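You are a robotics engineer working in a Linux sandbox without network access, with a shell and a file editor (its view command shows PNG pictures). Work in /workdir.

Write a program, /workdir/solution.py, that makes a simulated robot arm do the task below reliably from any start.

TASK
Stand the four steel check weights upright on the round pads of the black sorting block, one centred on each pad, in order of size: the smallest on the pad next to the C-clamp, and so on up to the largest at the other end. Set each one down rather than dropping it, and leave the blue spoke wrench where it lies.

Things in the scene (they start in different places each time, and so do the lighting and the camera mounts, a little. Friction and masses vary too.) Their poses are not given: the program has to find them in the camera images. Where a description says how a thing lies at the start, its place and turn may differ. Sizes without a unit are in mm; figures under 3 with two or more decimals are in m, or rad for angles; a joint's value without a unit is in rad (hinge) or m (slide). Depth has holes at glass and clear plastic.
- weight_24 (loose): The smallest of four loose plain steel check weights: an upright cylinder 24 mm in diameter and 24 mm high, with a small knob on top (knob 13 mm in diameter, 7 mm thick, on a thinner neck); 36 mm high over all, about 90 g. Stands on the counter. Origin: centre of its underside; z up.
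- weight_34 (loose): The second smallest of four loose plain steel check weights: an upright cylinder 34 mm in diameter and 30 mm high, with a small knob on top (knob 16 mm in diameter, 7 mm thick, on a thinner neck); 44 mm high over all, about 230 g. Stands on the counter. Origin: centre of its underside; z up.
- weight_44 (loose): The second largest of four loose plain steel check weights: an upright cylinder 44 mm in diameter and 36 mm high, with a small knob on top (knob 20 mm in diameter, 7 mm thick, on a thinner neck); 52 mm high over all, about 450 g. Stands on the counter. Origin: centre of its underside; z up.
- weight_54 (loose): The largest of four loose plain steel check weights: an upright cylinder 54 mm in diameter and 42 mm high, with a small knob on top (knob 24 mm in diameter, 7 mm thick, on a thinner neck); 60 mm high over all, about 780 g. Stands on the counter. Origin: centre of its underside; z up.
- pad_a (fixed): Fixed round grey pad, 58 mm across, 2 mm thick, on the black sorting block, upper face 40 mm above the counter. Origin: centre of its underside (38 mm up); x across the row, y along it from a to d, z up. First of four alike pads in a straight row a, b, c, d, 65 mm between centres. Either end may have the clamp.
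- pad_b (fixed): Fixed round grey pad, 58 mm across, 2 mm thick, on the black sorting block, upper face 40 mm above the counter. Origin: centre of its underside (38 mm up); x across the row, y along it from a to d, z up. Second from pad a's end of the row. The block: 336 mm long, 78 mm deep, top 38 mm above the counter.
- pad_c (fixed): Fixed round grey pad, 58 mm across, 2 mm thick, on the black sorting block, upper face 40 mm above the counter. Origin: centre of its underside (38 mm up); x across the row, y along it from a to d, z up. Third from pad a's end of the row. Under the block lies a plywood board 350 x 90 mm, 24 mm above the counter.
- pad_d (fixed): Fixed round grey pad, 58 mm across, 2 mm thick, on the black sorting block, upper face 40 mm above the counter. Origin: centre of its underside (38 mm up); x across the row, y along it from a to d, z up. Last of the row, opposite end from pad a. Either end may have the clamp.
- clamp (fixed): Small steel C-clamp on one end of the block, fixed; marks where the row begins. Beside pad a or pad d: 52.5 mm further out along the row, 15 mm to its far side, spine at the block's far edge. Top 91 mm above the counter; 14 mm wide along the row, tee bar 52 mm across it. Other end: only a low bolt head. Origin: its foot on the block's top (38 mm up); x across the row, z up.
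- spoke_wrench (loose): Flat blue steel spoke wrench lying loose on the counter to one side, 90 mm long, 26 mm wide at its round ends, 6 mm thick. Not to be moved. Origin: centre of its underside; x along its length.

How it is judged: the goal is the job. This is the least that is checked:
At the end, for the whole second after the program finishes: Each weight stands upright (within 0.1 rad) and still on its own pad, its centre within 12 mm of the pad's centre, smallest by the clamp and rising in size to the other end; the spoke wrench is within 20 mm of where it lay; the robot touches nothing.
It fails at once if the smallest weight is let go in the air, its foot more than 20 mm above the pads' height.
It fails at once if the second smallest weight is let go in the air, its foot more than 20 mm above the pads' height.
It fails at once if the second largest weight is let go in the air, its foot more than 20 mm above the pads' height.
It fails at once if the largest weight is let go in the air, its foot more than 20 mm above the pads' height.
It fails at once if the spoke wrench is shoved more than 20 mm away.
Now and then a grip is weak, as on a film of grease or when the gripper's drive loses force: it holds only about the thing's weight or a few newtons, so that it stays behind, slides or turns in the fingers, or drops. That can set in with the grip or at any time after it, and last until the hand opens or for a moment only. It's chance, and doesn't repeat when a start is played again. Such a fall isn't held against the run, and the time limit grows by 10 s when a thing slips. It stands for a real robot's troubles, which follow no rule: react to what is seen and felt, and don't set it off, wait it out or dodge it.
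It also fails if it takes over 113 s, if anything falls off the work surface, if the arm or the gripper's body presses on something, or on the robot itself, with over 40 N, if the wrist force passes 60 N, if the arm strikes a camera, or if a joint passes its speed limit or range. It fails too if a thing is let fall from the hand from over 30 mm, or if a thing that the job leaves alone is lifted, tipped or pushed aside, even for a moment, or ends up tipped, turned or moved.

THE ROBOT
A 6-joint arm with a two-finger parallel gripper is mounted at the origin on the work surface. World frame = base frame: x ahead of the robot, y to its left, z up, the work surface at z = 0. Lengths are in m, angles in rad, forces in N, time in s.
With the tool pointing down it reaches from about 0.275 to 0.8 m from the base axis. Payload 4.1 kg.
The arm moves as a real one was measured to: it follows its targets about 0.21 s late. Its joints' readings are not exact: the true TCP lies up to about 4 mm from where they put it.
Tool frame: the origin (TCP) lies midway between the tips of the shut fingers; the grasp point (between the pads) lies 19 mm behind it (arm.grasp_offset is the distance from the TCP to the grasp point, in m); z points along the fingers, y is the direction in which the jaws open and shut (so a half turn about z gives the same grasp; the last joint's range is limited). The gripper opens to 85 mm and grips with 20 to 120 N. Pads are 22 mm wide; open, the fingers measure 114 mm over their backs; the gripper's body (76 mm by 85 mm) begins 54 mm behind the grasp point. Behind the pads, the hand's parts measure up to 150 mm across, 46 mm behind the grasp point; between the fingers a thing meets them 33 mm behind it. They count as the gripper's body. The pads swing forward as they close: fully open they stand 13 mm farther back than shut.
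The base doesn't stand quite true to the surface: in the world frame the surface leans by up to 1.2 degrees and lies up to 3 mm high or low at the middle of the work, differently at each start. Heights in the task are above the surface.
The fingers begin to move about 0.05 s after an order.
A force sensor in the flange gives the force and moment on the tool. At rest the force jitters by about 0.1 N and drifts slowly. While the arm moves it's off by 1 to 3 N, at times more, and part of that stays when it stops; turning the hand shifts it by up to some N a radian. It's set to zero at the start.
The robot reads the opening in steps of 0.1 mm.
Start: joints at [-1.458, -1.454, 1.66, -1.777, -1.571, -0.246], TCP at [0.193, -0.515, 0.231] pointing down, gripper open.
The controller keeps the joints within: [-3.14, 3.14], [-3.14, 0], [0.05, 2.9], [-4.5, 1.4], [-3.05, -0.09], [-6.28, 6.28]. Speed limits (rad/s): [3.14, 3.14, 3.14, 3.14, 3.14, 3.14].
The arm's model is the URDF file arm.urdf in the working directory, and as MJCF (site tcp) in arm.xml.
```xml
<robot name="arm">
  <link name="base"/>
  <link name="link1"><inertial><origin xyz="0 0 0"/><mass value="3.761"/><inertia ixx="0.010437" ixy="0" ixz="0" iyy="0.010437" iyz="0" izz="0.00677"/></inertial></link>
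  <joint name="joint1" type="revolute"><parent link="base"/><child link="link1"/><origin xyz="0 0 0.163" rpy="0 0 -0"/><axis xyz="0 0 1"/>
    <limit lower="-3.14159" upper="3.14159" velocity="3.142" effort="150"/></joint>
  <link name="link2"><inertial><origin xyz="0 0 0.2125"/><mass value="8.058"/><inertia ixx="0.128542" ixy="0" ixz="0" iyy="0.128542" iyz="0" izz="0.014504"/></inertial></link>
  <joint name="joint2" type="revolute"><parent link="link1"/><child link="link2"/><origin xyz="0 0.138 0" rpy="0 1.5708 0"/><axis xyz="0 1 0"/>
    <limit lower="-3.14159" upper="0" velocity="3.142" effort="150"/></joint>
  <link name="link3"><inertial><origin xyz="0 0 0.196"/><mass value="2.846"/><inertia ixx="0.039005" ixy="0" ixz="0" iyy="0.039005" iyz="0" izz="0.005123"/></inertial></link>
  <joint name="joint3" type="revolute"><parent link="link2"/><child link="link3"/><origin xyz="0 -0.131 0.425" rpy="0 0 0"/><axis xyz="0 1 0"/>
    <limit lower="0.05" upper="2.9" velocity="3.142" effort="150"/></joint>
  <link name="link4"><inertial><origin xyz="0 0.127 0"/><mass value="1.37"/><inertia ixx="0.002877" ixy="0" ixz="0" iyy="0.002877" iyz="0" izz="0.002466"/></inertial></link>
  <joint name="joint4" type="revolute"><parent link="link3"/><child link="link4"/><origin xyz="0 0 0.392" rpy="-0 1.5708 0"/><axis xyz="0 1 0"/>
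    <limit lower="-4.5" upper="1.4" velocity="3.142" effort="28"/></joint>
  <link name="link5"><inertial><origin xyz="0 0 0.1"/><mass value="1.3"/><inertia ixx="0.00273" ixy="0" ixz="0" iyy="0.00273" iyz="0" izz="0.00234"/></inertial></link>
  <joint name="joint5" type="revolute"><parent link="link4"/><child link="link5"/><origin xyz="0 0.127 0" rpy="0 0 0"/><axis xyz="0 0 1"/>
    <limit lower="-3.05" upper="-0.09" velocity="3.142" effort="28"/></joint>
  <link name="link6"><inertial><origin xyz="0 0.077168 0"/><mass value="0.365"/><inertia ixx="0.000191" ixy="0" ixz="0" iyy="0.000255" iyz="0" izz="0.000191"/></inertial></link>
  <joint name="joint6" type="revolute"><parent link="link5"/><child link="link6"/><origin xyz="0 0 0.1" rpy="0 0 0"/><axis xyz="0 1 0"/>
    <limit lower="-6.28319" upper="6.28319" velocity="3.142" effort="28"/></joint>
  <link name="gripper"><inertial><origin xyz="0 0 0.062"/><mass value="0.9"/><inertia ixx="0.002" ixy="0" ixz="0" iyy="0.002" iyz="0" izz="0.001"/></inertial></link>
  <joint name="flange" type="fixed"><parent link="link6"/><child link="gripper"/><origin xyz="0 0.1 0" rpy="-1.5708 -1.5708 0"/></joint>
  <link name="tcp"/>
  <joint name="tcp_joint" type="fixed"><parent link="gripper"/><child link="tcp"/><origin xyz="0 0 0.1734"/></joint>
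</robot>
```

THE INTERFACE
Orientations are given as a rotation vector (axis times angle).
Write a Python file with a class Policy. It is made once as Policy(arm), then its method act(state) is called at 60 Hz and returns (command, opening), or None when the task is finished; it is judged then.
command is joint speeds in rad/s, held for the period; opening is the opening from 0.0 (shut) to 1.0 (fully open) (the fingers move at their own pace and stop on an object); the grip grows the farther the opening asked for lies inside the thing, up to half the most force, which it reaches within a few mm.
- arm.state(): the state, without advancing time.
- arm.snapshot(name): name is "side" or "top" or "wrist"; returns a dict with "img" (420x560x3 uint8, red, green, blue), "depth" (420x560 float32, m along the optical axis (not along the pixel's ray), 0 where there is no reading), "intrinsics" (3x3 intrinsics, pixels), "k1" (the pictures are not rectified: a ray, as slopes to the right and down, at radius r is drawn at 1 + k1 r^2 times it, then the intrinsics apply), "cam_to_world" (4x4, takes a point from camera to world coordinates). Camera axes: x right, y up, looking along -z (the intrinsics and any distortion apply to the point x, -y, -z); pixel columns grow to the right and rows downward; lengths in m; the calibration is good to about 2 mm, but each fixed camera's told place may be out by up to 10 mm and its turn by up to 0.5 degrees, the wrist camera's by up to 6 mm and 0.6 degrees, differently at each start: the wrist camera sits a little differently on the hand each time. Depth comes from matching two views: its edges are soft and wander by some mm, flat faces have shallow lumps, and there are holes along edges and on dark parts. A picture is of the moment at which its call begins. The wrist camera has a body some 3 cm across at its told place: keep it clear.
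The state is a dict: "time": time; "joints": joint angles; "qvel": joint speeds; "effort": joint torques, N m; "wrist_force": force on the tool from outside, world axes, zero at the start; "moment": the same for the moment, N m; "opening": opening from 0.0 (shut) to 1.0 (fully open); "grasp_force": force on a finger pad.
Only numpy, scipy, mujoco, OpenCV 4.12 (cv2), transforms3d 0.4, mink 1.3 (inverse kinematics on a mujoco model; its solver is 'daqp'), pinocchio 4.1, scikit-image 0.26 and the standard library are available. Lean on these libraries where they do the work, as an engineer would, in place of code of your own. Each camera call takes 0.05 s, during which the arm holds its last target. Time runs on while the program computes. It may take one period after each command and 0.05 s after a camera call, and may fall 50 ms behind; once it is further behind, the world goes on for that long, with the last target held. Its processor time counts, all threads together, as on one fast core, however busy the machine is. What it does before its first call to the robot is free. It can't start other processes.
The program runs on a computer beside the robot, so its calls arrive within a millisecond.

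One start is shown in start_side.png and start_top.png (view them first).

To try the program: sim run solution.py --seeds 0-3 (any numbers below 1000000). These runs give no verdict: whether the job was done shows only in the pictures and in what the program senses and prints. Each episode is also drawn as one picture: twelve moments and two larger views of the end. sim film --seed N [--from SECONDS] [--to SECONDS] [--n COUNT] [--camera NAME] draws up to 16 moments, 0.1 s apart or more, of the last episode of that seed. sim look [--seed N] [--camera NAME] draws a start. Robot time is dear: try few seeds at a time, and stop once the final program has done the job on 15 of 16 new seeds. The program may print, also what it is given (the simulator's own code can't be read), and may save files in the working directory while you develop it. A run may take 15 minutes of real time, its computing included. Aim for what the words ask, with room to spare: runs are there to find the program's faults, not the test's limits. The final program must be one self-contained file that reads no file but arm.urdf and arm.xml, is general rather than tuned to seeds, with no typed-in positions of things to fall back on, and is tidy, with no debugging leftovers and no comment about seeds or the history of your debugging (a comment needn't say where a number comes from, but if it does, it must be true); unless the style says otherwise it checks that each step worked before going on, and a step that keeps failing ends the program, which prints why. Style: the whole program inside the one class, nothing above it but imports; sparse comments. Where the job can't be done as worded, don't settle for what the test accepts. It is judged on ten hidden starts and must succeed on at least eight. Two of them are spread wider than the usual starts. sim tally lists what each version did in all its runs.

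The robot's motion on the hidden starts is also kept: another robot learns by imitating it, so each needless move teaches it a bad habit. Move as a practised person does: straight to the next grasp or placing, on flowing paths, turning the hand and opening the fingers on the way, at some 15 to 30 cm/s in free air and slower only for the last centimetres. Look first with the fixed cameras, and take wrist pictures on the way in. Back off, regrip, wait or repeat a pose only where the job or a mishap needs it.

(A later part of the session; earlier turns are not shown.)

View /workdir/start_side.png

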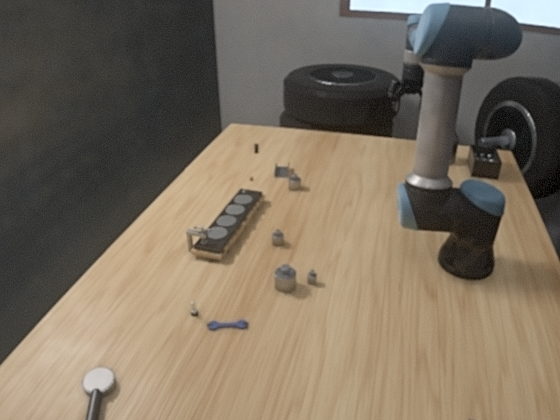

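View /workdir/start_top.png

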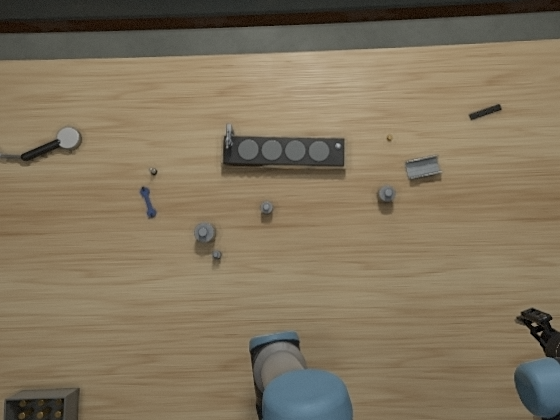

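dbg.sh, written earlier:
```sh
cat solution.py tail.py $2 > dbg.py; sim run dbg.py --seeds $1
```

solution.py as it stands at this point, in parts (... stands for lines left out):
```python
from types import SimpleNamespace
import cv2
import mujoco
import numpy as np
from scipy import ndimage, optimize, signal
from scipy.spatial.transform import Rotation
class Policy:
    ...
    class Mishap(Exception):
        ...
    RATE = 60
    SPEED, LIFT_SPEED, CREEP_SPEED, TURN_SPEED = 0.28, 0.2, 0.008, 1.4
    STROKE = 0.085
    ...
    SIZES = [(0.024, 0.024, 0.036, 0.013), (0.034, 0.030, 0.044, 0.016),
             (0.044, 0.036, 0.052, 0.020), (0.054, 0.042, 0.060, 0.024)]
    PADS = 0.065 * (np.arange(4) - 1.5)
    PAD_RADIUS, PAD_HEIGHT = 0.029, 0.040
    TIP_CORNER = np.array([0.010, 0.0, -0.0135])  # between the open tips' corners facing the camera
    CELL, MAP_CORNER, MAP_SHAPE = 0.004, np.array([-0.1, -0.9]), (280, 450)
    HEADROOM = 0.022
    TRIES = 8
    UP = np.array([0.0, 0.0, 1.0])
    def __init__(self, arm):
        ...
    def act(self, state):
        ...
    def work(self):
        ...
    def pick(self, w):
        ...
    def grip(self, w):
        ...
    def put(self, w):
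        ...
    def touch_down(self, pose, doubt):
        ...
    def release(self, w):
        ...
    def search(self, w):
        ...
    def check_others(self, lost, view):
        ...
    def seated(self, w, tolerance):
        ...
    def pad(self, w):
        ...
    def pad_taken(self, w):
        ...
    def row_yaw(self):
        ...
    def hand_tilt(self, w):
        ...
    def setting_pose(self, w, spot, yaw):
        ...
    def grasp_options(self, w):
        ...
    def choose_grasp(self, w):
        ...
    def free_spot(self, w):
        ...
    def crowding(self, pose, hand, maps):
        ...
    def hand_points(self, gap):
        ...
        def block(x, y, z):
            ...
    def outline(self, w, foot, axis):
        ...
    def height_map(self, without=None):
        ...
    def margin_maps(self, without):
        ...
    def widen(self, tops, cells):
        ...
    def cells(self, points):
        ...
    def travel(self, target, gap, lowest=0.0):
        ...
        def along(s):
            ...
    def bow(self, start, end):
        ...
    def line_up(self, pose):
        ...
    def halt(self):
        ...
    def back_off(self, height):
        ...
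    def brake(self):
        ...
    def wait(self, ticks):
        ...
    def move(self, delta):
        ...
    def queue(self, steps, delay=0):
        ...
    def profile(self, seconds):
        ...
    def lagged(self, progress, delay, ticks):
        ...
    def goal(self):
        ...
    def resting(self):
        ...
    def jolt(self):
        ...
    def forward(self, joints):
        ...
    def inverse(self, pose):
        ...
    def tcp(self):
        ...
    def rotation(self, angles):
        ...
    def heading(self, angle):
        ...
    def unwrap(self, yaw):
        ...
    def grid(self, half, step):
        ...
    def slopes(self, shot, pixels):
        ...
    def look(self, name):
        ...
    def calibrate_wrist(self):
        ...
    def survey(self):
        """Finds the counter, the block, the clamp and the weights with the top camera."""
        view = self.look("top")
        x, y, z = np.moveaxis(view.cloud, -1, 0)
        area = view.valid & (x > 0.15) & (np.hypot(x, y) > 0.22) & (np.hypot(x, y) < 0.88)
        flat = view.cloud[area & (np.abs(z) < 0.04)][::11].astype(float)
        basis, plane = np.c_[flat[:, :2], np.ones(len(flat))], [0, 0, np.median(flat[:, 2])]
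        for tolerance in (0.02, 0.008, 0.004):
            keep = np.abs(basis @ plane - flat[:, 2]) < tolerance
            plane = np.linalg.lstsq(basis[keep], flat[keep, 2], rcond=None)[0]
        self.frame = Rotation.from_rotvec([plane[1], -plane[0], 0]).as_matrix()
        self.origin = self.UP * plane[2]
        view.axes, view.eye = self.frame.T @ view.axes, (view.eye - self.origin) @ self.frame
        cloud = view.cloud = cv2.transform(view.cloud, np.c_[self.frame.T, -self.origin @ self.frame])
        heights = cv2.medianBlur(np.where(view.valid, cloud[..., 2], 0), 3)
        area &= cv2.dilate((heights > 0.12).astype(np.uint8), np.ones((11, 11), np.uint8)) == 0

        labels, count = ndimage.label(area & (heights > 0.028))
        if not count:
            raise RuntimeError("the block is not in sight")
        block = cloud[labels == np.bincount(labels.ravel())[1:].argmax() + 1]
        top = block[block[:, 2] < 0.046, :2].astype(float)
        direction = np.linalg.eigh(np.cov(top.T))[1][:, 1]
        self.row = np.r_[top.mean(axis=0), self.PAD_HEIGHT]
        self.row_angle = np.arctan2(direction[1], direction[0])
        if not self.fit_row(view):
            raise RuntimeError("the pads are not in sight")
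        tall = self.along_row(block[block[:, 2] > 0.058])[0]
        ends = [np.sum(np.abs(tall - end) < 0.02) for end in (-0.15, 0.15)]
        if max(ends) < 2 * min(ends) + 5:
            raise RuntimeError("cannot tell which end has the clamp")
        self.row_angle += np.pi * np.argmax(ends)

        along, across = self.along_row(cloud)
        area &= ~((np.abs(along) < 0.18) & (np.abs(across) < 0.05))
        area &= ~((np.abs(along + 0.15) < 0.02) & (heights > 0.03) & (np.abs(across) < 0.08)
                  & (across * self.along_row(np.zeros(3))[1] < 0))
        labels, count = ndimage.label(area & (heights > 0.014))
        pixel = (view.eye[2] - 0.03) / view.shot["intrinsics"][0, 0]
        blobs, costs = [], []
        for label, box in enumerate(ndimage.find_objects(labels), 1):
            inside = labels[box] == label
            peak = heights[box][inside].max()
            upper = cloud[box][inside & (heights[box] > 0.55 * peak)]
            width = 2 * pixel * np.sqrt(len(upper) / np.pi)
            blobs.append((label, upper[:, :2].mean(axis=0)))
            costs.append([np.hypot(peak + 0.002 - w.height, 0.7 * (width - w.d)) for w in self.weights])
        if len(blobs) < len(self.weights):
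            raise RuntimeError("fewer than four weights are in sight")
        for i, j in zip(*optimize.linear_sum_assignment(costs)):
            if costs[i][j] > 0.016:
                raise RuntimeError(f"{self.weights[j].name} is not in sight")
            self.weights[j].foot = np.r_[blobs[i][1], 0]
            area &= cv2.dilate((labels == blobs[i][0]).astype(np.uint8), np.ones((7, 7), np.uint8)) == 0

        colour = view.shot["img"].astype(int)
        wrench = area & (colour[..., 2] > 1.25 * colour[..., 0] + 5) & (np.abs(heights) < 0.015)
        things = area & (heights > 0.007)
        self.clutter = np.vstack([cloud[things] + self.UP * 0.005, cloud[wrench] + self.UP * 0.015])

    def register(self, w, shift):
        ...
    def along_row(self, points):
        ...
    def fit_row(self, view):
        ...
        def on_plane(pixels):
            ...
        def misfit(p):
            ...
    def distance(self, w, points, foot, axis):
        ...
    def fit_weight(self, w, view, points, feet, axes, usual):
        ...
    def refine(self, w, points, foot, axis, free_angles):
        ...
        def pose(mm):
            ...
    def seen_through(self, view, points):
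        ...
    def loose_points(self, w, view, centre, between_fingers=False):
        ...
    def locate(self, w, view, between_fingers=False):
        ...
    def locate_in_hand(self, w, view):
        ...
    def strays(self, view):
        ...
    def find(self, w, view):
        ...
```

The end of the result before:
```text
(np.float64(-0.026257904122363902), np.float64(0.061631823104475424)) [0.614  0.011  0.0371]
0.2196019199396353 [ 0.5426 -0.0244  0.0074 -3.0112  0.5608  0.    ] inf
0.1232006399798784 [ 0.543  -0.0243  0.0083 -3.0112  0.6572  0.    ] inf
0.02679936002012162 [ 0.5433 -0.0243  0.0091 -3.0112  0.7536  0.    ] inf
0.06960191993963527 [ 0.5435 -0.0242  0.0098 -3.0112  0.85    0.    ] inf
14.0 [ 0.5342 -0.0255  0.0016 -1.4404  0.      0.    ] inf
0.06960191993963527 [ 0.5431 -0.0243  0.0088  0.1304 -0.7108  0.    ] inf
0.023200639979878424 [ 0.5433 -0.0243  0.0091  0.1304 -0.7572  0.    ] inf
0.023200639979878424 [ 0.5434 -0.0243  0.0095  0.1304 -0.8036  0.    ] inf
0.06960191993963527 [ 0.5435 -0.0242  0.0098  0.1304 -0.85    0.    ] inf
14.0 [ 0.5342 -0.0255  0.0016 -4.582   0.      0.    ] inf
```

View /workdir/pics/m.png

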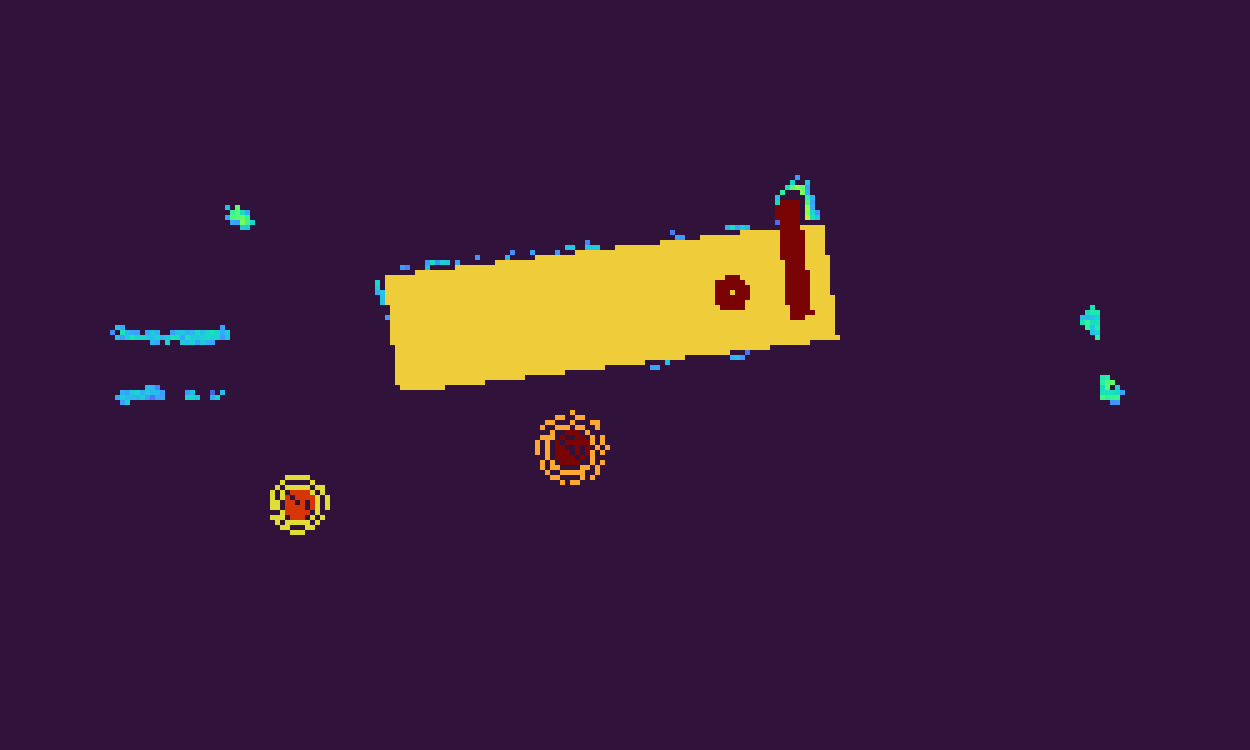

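```bash
cd /workdir; sed -i 's/colour\[..., 2\] > 1.25 \* colour\[..., 0\] + 5/colour[..., 2] > 1.05 * colour[..., 0]/' solution.py; sh dbg.sh 9-11 drop.py | grep -v -i weak
```

```text
seed 9: stopped at 68.93 s: the program stopped with an error, or used up its computing time (68.93 s, 0.34 s of it while the program computed)
  peaks (forces smoothed over 0.04 s; joint_speed as a share of its limit): {'wrist_N': 16.63, 'joint_speed': 0.71}
  printed:
    Traceback (most recent call last):
      File "/workdir/dbg.py", line 933, in act
        r=super().act(st)
      File "/workdir/dbg.py", line 905, in act
        pickle.dump((s.log,s.pics),open('data/r%d.pkl'%n,'wb'))
        ~~~~~~~~~~~^^^^^^^^^^^^^^^^^^^^^^^^^^^^^^^^^^^^^^^^^^^^
    OSError: [Errno 27] File too large
    2.01 see 0 True d [-8.1 -9.2 -3.2] lvl -0.6 n 102  [ 35.6  48.6 -87.2]
    4.08 DROP 0 -128.915789831944 85.79021136506648
    4.3 s, the 24 mm weight: it slipped out of the fingers
    4.96 see 1 True d [-3.7  2.9  1. ] lvl 0.4 n 329  [-149.5   53.4 -106.5]
    4.96 find True [ 495.7 -100.8    9.5] [ 9.9 -1.1  0. ]
    4.96 grasp cost 14.9 [ 513.6 -102.7    1.6] [-96.2   0. ] 0.036 0.06
    5.58 see 0 True d [ 0.3 -0.1 -0.2] lvl 11.7 n 253 [ 9.9 -1.2  0. ] [-85.6  -9.1 -84.6]
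    8.38   put True hand [-1.7 18.3 -7. ] d [-1.6  0.2  0.4] tilt 0.00 n 543 touch -0.6 F 3.5
    8.51   set 0 True d [-0.1  0.  -0.3] lvl 11.7 n 550 [ 8.9  4.6 -0.1] 
    8.51 grasp cost 6.0 [ 486.6 -136.2    8.7] [-152.9  -42. ] 0.024 0.048
    10.07 see 0 True d [-1.4 -0.1  0.9] lvl 11.4 n 290 [ 8.9  4.5 -0. ] [-13.9  -6.7 -54.9]
    14.34   put True hand [11.   0.3  8.9] d [ 0.1  0.3 -0.4] tilt 0.84 n 514 touch -0.0 F 4.0
    14.49   set 0 True d [-0.2 -0.1 -0.1] lvl -1.3 n 432  
    14.49 grasp cost 0.4 [ 485.1 -136.5    4.7] [-83.   0.] 0.024 0.048
    16.32 see 0 True d [ 0.2 -2.3  0.5] lvl -0.2 n 227  [  0.   -0.  -65.3]
    19.19   put True hand [-0.1  0.3  8.4] d [-0.1  0.3 -0.1] tilt 0.00 n 466 row True [ 0.1 -0.1  0. ] touch -0.3 F 6.2
    19.32   set 0 True d [ 0.1 -0.  -0.2] lvl 39.6 n 466  
    20.36 see 1 True d [ 0.4  0.1 -0.2] lvl -0.1 n 237  [ -56.6   20.7 -101.3]
    22.39 DROP 1 -28.36773709116057 87.80506811614933
    22.7 s, the 34 mm weight: it slipped out of the fingers
    23.41 see 0 True d [0.6 1.3 0.6] lvl 40.6 n 188  [  7.4 -62.8 -66.3]
    23.41 find True [544.7 -28.7  14.3] [-10.   -0.6   0. ]
    23.41 grasp cost 36.0 [522.7 -30.1   1.4] [-86.5   0. ] 0.044 0.055999999999999994
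    23.94 see 1 True d [-0.1  0.4 -0.2] lvl 16.5 n 431 [-10.   -0.8   0.1] [-45.7  -6.1 -80.8]
    26.81   put True hand [ -1.1 -22.  -11.7] d [-1.1 -0.   0.3] tilt 0.00 n 1102 touch -0.5 F 3.4
    26.94   set 1 True d [ 0.4  0.5 -0.5] lvl 16.4 n 1113 [-8.  -6.   0.1] 
    26.94 grasp cost 0.9 [472.8 -77.    9. ] [-142.9   43.2] 0.034 0.058
    28.54 see 1 True d [-2.6  0.5 -1.3] lvl 16.1 n 728 [-8.  -6.   0.1] [ 11.1   9.3 -45.5]
    32.38   put True hand [-13.5   1.7   6.2] d [-0.8  1.7  1. ] tilt -0.80 n 715 touch 0.4 F 6.0
    32.51   set 1 True d [ 1.1 -0.9  0.2] lvl -0.3 n 715  
    32.51 grasp cost 0.2 [431.3 -77.3   7.6] [-82.6   0. ] 0.034 0.058
    33.84 see 1 True d [ 2.  -0.8 -1.8] lvl -0.1 n 345  [  2.4   0.8 -72.4]
    36.94   put True hand [-0.7  0.1  8.9] d [-0.6  0.2  0.4] tilt -0.00 n 951 row True [ 0.1  0.3 -0. ] touch -0.4 F 7.2
    37.08   set 1 True d [-0.4 -0.  -0.4] lvl 39.8 n 978  
    38.66 see 2 True d [-4.7  3.7  0.5] lvl -0.5 n 583  [-30.4  51.3 -95.8]
    40.81 DROP 2 196.2406135540993 86.70995531447045
    41.1 s, the 44 mm weight: it slipped out of the fingers
    41.62 see 1 True d [-0.  -0.7  0.5] lvl 40.4 n 549  [ 23.4 -86.8 -66. ]
    41.62 see 3 True d [-1.2  4.7  1.3] lvl 0.5 n 1014  [ -91.   -29.1 -106.7]
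    41.62 find False
    42.62 see 0 True d [-0.2 -3.4  0. ] lvl 40.8 n 135  [  31.7 -148.1 -156.2]
    42.62 see 1 True d [-1.2  0.9 -0.1] lvl 40.6 n 223  [  22.5  -86.2 -156.2]
    42.62 see 3 True d [-0.2 -1.1 -0.2] lvl 0.6 n 458  [ -93.1  -23.1 -196.2]
    42.62 find True [428.9 147.6  12.8] [6.5 4.5 6.1]
    42.62 grasp cost 0.9 [440.  155.2  16.2] [-145.3  -18.5] 0.044 0.068
    43.64 see 2 True d [22.9 24.2  6.8] lvl 21.3 n 549 [-6.7 -7.5  0.2] [ -52.9   15.4 -100.6]
    43.6 s, the 44 mm weight: it has moved
    43.64 grasp cost 0.5 [442.4 161.2  12.7] [-131.8   43. ] 0.044 0.068
    45.02 see 2 True d [-0.6  0.4 -1.6] lvl 21.0 n 1067 [-6.8 -7.4  0.1] [  9.8  11.3 -58.5]
    49.06   put True hand [-17.4   0.    4.3] d [-2.7  0.  -0.6] tilt -0.81 n 1365 touch 0.5 F 3.2
    49.19   set 2 True d [-1.6 -0.8  0.1] lvl -0.4 n 1387  
    49.19 grasp cost 0.1 [440.2 160.9   9.8] [-82.7   0. ] 0.044 0.068
    50.56 see 2 True d [ 2.9 -1.8 -1.6] lvl -0.2 n 596  [  1.5   2.3 -80.6]
    53.74   put True hand [-1.5  0.3 11.1] d [-1.5  0.3  0.6] tilt -0.00 n 1649 row True [ 0.1 -1.7  0.1] touch -0.5 F 7.7
    53.88   set 2 True d [-0.1  0.2 -0.4] lvl 39.8 n 1651  
    54.92 see 3 True d [-4.  -0.8 -0.1] lvl -0.1 n 726  [ -37.5    0.1 -116.7]
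    57.01 DROP 3 56.45600933986708 85.5823703492625
    57.3 s, the 54 mm weight: it slipped out of the fingers
    57.64 see 1 True d [ 0.9 -2.1  0.5] lvl 40.9 n 553  [  16.  -126.2  -79.5]
    57.64 see 2 True d [0.3 1.1 0.3] lvl 40.5 n 775  [  9.3 -63.5 -79.7]
    57.64 find True [369.6  57.6  26.1] [10.   0.7 -0.1]
    57.64 grasp cost 1.1 [386.6  58.8  18.6] [ 4.  43.6] 0.054 0.078
    59.01 see 3 True d [ 0.6 -1.5 -2.5] lvl 26.3 n 1131 [10.   0.7  0.1] [-59.6 -11.9 -62.1]
    62.99   put True hand [-18.4  -1.7   7.1] d [-1.2 -1.7  0.4] tilt -0.80 n 2280 touch 1.4 F 3.4
    63.12   set 3 True d [-0.3  0.   1.2] lvl 0.1 n 2322  
    63.12 grasp cost 0.3 [466.9  57.3  17.6] [-82.4   0. ] 0.054 0.078
    64.74 see 3 True d [ 2.8 -4.5 -1.8] lvl -0.1 n 918  [ -2.4   0.2 -88.8]
    67.91   put True hand [-1.1  0.2 18.9] d [-1.   0.1  0.3] tilt -0.00 n 2299 row True [ 0.3  0.8 -0. ] touch -0.2 F 5.7
    68.04   set 3 True d [-0.4  0.  -0.3] lvl 39.9 n 2336  
    All four weights stand on their pads.
    log r8
seed 10: stopped at 70.13 s: the program stopped with an error, or used up its computing time (70.13 s, 0.55 s of it while the program computed)
  peaks (forces smoothed over 0.04 s; joint_speed as a share of its limit): {'wrist_N': 19.1, 'joint_speed': 0.75}
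  printed:
    Traceback (most recent call last):
      File "/workdir/dbg.py", line 933, in act
        r=super().act(st)
      File "/workdir/dbg.py", line 905, in act
        pickle.dump((s.log,s.pics),open('data/r%d.pkl'%n,'wb'))
        ~~~~~~~~~~~^^^^^^^^^^^^^^^^^^^^^^^^^^^^^^^^^^^^^^^^^^^^
    OSError: [Errno 27] File too large
    2.39 see 0 True d [-0.3 -3.3 -6.4] lvl -0.5 n 151  [ 31.7  51.5 -93.4]
    4.26 DROP 0 -91.14512010634468 87.25881958658267
    4.6 s, the 24 mm weight: it slipped out of the fingers
    5.29 find True [478.5 -61.7   4.9] [10.   0.3  0.1]
    5.29 grasp cost 1.4 [492.1 -61.4   2.9] [ 1.5 32.2] 0.024 0.048
    6.77 see 0 True d [1.4 3.  0.6] lvl 11.9 n 256 [10.  -0.3 -0.1] [-38.4  -0.3 -63. ]
    10.57   put True hand [-12.9  -1.    6.4] d [-0.5 -1.   0.4] tilt -1.02 n 389 touch 1.1 F 3.3
    10.72   set 0 True d [-0.3 -0.7  1.1] lvl 0.0 n 395  
    10.72 grasp cost 0.3 [493.3 -99.1   4.7] [-92.5   0. ] 0.024 0.048
    12.23 see 0 True d [-3.  -2.6 -2.1] lvl -0.1 n 156  [ -2.    0.8 -63.7]
    15.07   put True hand [-1.2  0.3  8.8] d [-1.1  0.2  0.3] tilt -0.00 n 425 row True [-0.1  0.2  0.2] touch 0.0 F 6.6
    15.20   set 0 True d [0.3 0.1 0. ] lvl 39.7 n 443  
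    17.18 see 1 True d [-3.2  2.8 -2.1] lvl -0.6 n 146  [ -40.8   43.4 -102. ]
    20.02 DROP 1 37.60490909325958 86.6865437682368
    20.3 s, the 34 mm weight: it slipped out of the fingers
    20.87 see 0 True d [ 1.6 -3.1  0.1] lvl 40.6 n 175  [ -5.6 -62.4 -65.1]
    20.87 see 3 True d [-2.1 -0.7 -1. ] lvl -1.3 n 989  [-205.5   67.8 -105.9]
    20.87 find True [547.8 -15.8  10. ] [-9.7  2.5 -0.1]
    20.87 grasp cost 1.4 [535.1 -12.5   3.7] [-194.4   38.3] 0.034 0.058
    22.44 see 1 True d [ -7.3 -18.5  -0.3] lvl 17.1 n 675 [-9.7  2.2 -0. ] [ -5.6  -4.8 -91.6]
    22.4 s, the 34 mm weight: it has moved
    22.44 grasp cost 0.9 [528.  -31.3   4.3] [-193.    43.4] 0.034 0.058
    22.74 see 1 True d [-0.4 -0.  -0.8] lvl 16.4 n 610 [-9.7  2.3  0.2] [  3.  -20.5 -89.3]
    26.59   put True hand [-14.2  -1.9   4.9] d [-1.4 -1.9 -0.3] tilt -0.79 n 689 touch 0.7 F 4.9
    26.73   set 1 True d [-0.1  2.1  0.5] lvl -0.0 n 699  
    26.73 grasp cost 0.3 [487.5 -29.2   3.9] [-92.1   0. ] 0.034 0.058
    28.32 see 1 True d [-0.8 -0.9 -1.8] lvl -0.1 n 322  [  1.6  -0.1 -73.2]
    29.9 s, the 34 mm weight: it slipped out of the fingers
    30.41 see 0 True d [-1.   3.1 -0.1] lvl 40.8 n 309  [107.9 -43.2 -64.8]
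    30.41 find True [487.2 -31.4  -6.5] [ 0.  0. 10.]
    30.41 grasp cost 0.0 [487.2 -31.4   1.5] [-92.1   0. ] 0.034 0.058
    30.73 see 1 True d [-0.1  0.1  0. ] lvl -0.0 n 265  [ -35.5   -8.8 -108.6]
    32.3 s, the 34 mm weight: it slipped out of the fingers
    32.82 see 0 True d [ 0.   0.1 -0.1] lvl 40.7 n 298  [106.6 -39.3 -64.4]
    32.82 find True [487.9 -31.3  -6.5] [ 0.  0. 10.]
    32.82 grasp cost 0.0 [487.9 -31.3   1.5] [-92.1   0. ] 0.034 0.058
    33.13 see 1 True d [-0.2 -0.6  0.1] lvl -0.0 n 260  [ -35.1   -7.8 -108. ]
    36.00   put True hand [-0.7  0.   8.3] d [-0.7  0.  -0.1] tilt 0.00 n 902 row True [-0.2  0.7  0.3] touch 0.2 F 7.5
    36.13   set 1 True d [0.1 0.2 0.2] lvl 39.8 n 915  
    38.27 see 2 True d [-1.6  0.6  1.8] lvl 0.1 n 473  [ -38.3  -46.3 -116.7]
    41.60 DROP 2 -105.62395309576661 85.92023873230883
    41.9 s, the 44 mm weight: it slipped out of the fingers
    42.23 see 0 True d [0.4 0.8 0.2] lvl 41.0 n 208  [   2.9 -117.7  -79.3]
    42.23 see 1 True d [-1.5 -3.2  0. ] lvl 40.6 n 356  [  4.9 -53.4 -79.6]
    42.23 see 3 True d [ 0.2 -0.1  0.1] lvl -0.8 n 971  [-199.8   11.6 -121. ]
    42.23 find True [420.    6.9  14.8] [ 8.4 -5.5  0.1]
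    42.23 grasp cost 7.7 [431.9  -0.9   7.6] [-33.1  43.2] 0.044 0.055999999999999994
    43.35 see 2 False d [0. 0. 0.] lvl 21.8 n 0 [ 8.4 -5.5  0.1] [-64.2  -7.6 -62.9]
    43.80 see 2 False d [0. 0. 0.] lvl 21.6 n 0 [ 8.4 -5.5  0.1] [-14.    7.1 -53.7]
    43.8 s, the 44 mm weight: it is not where it was last seen
    44.40 see 3 True d [0.6 2.2 0.3] lvl -0.1 n 1051  [  -3.8   67.8 -106.1]
    44.40 find True [ 343.2 -107.7   14.9] [ 8.3 -5.5  0. ]
    44.40 grasp cost 0.5 [ 354.9 -115.5    7.7] [-33.6  43.3] 0.044 0.068
    45.16 see 2 True d [0.2 0.5 0.1] lvl 21.6 n 1081 [ 8.3 -5.5  0.1] [-47.2 -43.1 -69.6]
    49.08   put True hand [-15.2  -1.3   4.7] d [-0.3 -1.4 -0. ] tilt -0.81 n 1310 touch 1.3 F 5.1
    49.21   set 2 True d [-0.9  0.9  1.2] lvl 0.1 n 1323  
    49.21 grasp cost 0.3 [ 434.2 -154.2    6.5] [-92.1   0. ] 0.044 0.068
    50.61 see 2 True d [ 1.4 -3.2 -1.8] lvl 0.0 n 565  [ -3.3   1.9 -79.9]
    54.42   put True hand [ 0.4 -0.3 10.8] d [ 0.4 -0.2  0.3] tilt -0.00 n 1522 row True [ 0.3 -0.5 -0.3] touch 0.1 F 3.9
    54.56   set 2 True d [-0.5  0.1  0.1] lvl 39.8 n 1566  
    55.79 see 3 True d [-1.3 -2.  -0.3] lvl -0.3 n 721  [ -60.2    1.  -118.8]
    58.24 DROP 3 66.48969596099278 87.01139460312952
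    58.5 s, the 54 mm weight: it slipped out of the fingers
    58.88 see 1 True d [3.6 3.8 0.2] lvl 41.3 n 523  [   3.2 -129.3  -82.4]
    58.88 see 2 True d [-1.4  0.8 -0.1] lvl 40.6 n 677  [  6.9 -61.7 -82.7]
    58.88 find True [567.8 103.6  19.5] [-10.   -0.9   0. ]
    58.88 grasp cost 1.0 [550.7 101.9  12.2] [-174.6   43.4] 0.054 0.078
    60.20 see 3 True d [-1.9 -4.  -1.2] lvl 26.8 n 1579 [-10.   -0.8   0.1] [ -1.6  -3.1 -95. ]
    64.50   put True hand [-19.8   0.3   5.2] d [-2.9  0.4 -1.7] tilt -0.80 n 2077 touch 0.7 F 4.7
    64.63   set 3 True d [ 0.9 -0.8  0.4] lvl -0.1 n 2109  
    64.63 grasp cost 0.3 [509.7 137.2  12.8] [-92.1   0. ] 0.054 0.078
    66.07 see 3 True d [-0.7 -1.8 -1.6] lvl 0.1 n 868  [  2.6   0.4 -88.8]
    69.12   put True hand [-0.8  0.3 19.1] d [-0.8  0.1  0.4] tilt 0.00 n 2150 row True [ 0.3  0.  -0.1] touch 0.6 F 9.3
    69.25   set 3 True d [-0.6 -0.1  0.4] lvl 39.8 n 2142  
    All four weights stand on their pads.
    log r9
seed 11: stopped at 35.06 s: the force at the wrist passed 60 N (35.06 s, 0.31 s of it while the program computed)
  peaks (forces smoothed over 0.04 s; joint_speed as a share of its limit): {'wrist_N': 71.62, 'joint_speed': 0.74}
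  printed:
    2.69 see 0 True d [ 7.  -2.2 -1.6] lvl -0.2 n 103  [ 28.7  53.1 -91.9]
    4.67 DROP 0 -36.58549166732898 86.23818145368242
    4.9 s, the 24 mm weight: it slipped out of the fingers
    5.53 see 2 True d [ 2.5 -0.6  3. ] lvl 1.8 n 610  [-226.8   79.1 -107. ]
    5.53 find True [558.1 -32.8  12.1] [-8.2 -5.7  0.1]
    5.53 grasp cost 5.7 [546.5 -40.8  10.9] [-145.4   37.8] 0.024 0.048
    6.55 see 0 True d [-2.   3.9 -1.9] lvl 11.9 n 298 [-8.1 -5.9  0. ] [-27.   25.2 -78.9]
    10.58   put True hand [-11.2   0.5   9.1] d [0.3 0.5 1.1] tilt -0.91 n 343 touch 0.7 F 6.0
    10.73   set 0 True d [0.5 0.1 0.5] lvl 0.2 n 356  
    10.73 grasp cost 0.2 [ 505.  -116.8    8.8] [-95.4   0. ] 0.024 0.048
    12.13 see 0 True d [-0.7  0.  -1.7] lvl 0.0 n 145  [  1.2   0.  -64.4]
    15.03   put True hand [0.3 0.4 9.2] d [0.4 0.3 0.7] tilt -0.00 n 396 row True [ 0.5  2.6 -0.2] touch 0.0 F 5.9
    15.17   set 0 True d [-0.1 -0.1  0.1] lvl 39.9 n 440  
    16.78 see 1 True d [-2.1  0.2  0.5] lvl 0.3 n 246  [ -34.1  -48.8 -117.2]
    19.50 DROP 1 -198.81322863100263 73.09708921886585
    19.8 s, the 34 mm weight: it slipped out of the fingers
    20.13 see 0 True d [ 1.   0.2 -0.1] lvl 39.6 n 136  [  8.  -39.  -83.7]
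    20.13 see 2 True d [ 0.2 -0.  -0.2] lvl 1.5 n 655  [-216.4   35.3 -121.8]
    20.13 find True [500.1 -97.4  16.7] [ 9.9 -1.2  0.2]
    20.13 grasp cost 1.2 [513.  -98.9  11.2] [-186.6  -40.1] 0.034 0.058
    21.62 see 1 True d [-0.9  2.   0.1] lvl 16.6 n 338 [ 9.9 -1.1  0. ] [-40.9  -9.  -88.5]
    25.81   put True hand [13.6  0.1  4.7] d [0.4 0.  0.2] tilt 0.87 n 909 touch -0.4 F 3.0
    25.94   set 1 True d [-0.2  0.1 -0.4] lvl -0.7 n 858  
    25.94 grasp cost 0.3 [ 511.9 -136.8    5.4] [-95.4   0. ] 0.034 0.058
    27.64 see 1 True d [-0.5 -1.6  1. ] lvl 0.0 n 458  [ -0.9   0.3 -72.9]
    30.82   put True hand [0.2 0.3 8.3] d [ 0.2  0.3 -0.1] tilt -0.00 n 874 row True [-1.4  0.9  0.2] touch 0.1 F 6.8
    30.96   set 1 True d [0.2 0.  0.1] lvl 39.9 n 920  
    32.31 see 2 True d [-0.3  0.3 -2. ] lvl 0.5 n 510  [ -60.3    2.8 -108.6]
    34.79 DROP 2 2.6561305028822564 86.75646383480247
    35.01   put True hand [-0.4 -0.1 22. ] d [-0.4 -0.2 11.6] tilt 0.00 n 1287 row True [ 0.8 -1.4  0.1] touch 13.9 F 9.5
seed 9 drawn, picture: /workdir/pics/film_26_9.png
seed 10 drawn, picture: /workdir/pics/film_26_10.png
seed 11 drawn, picture: /workdir/pics/film_26_11.png
3 run
```

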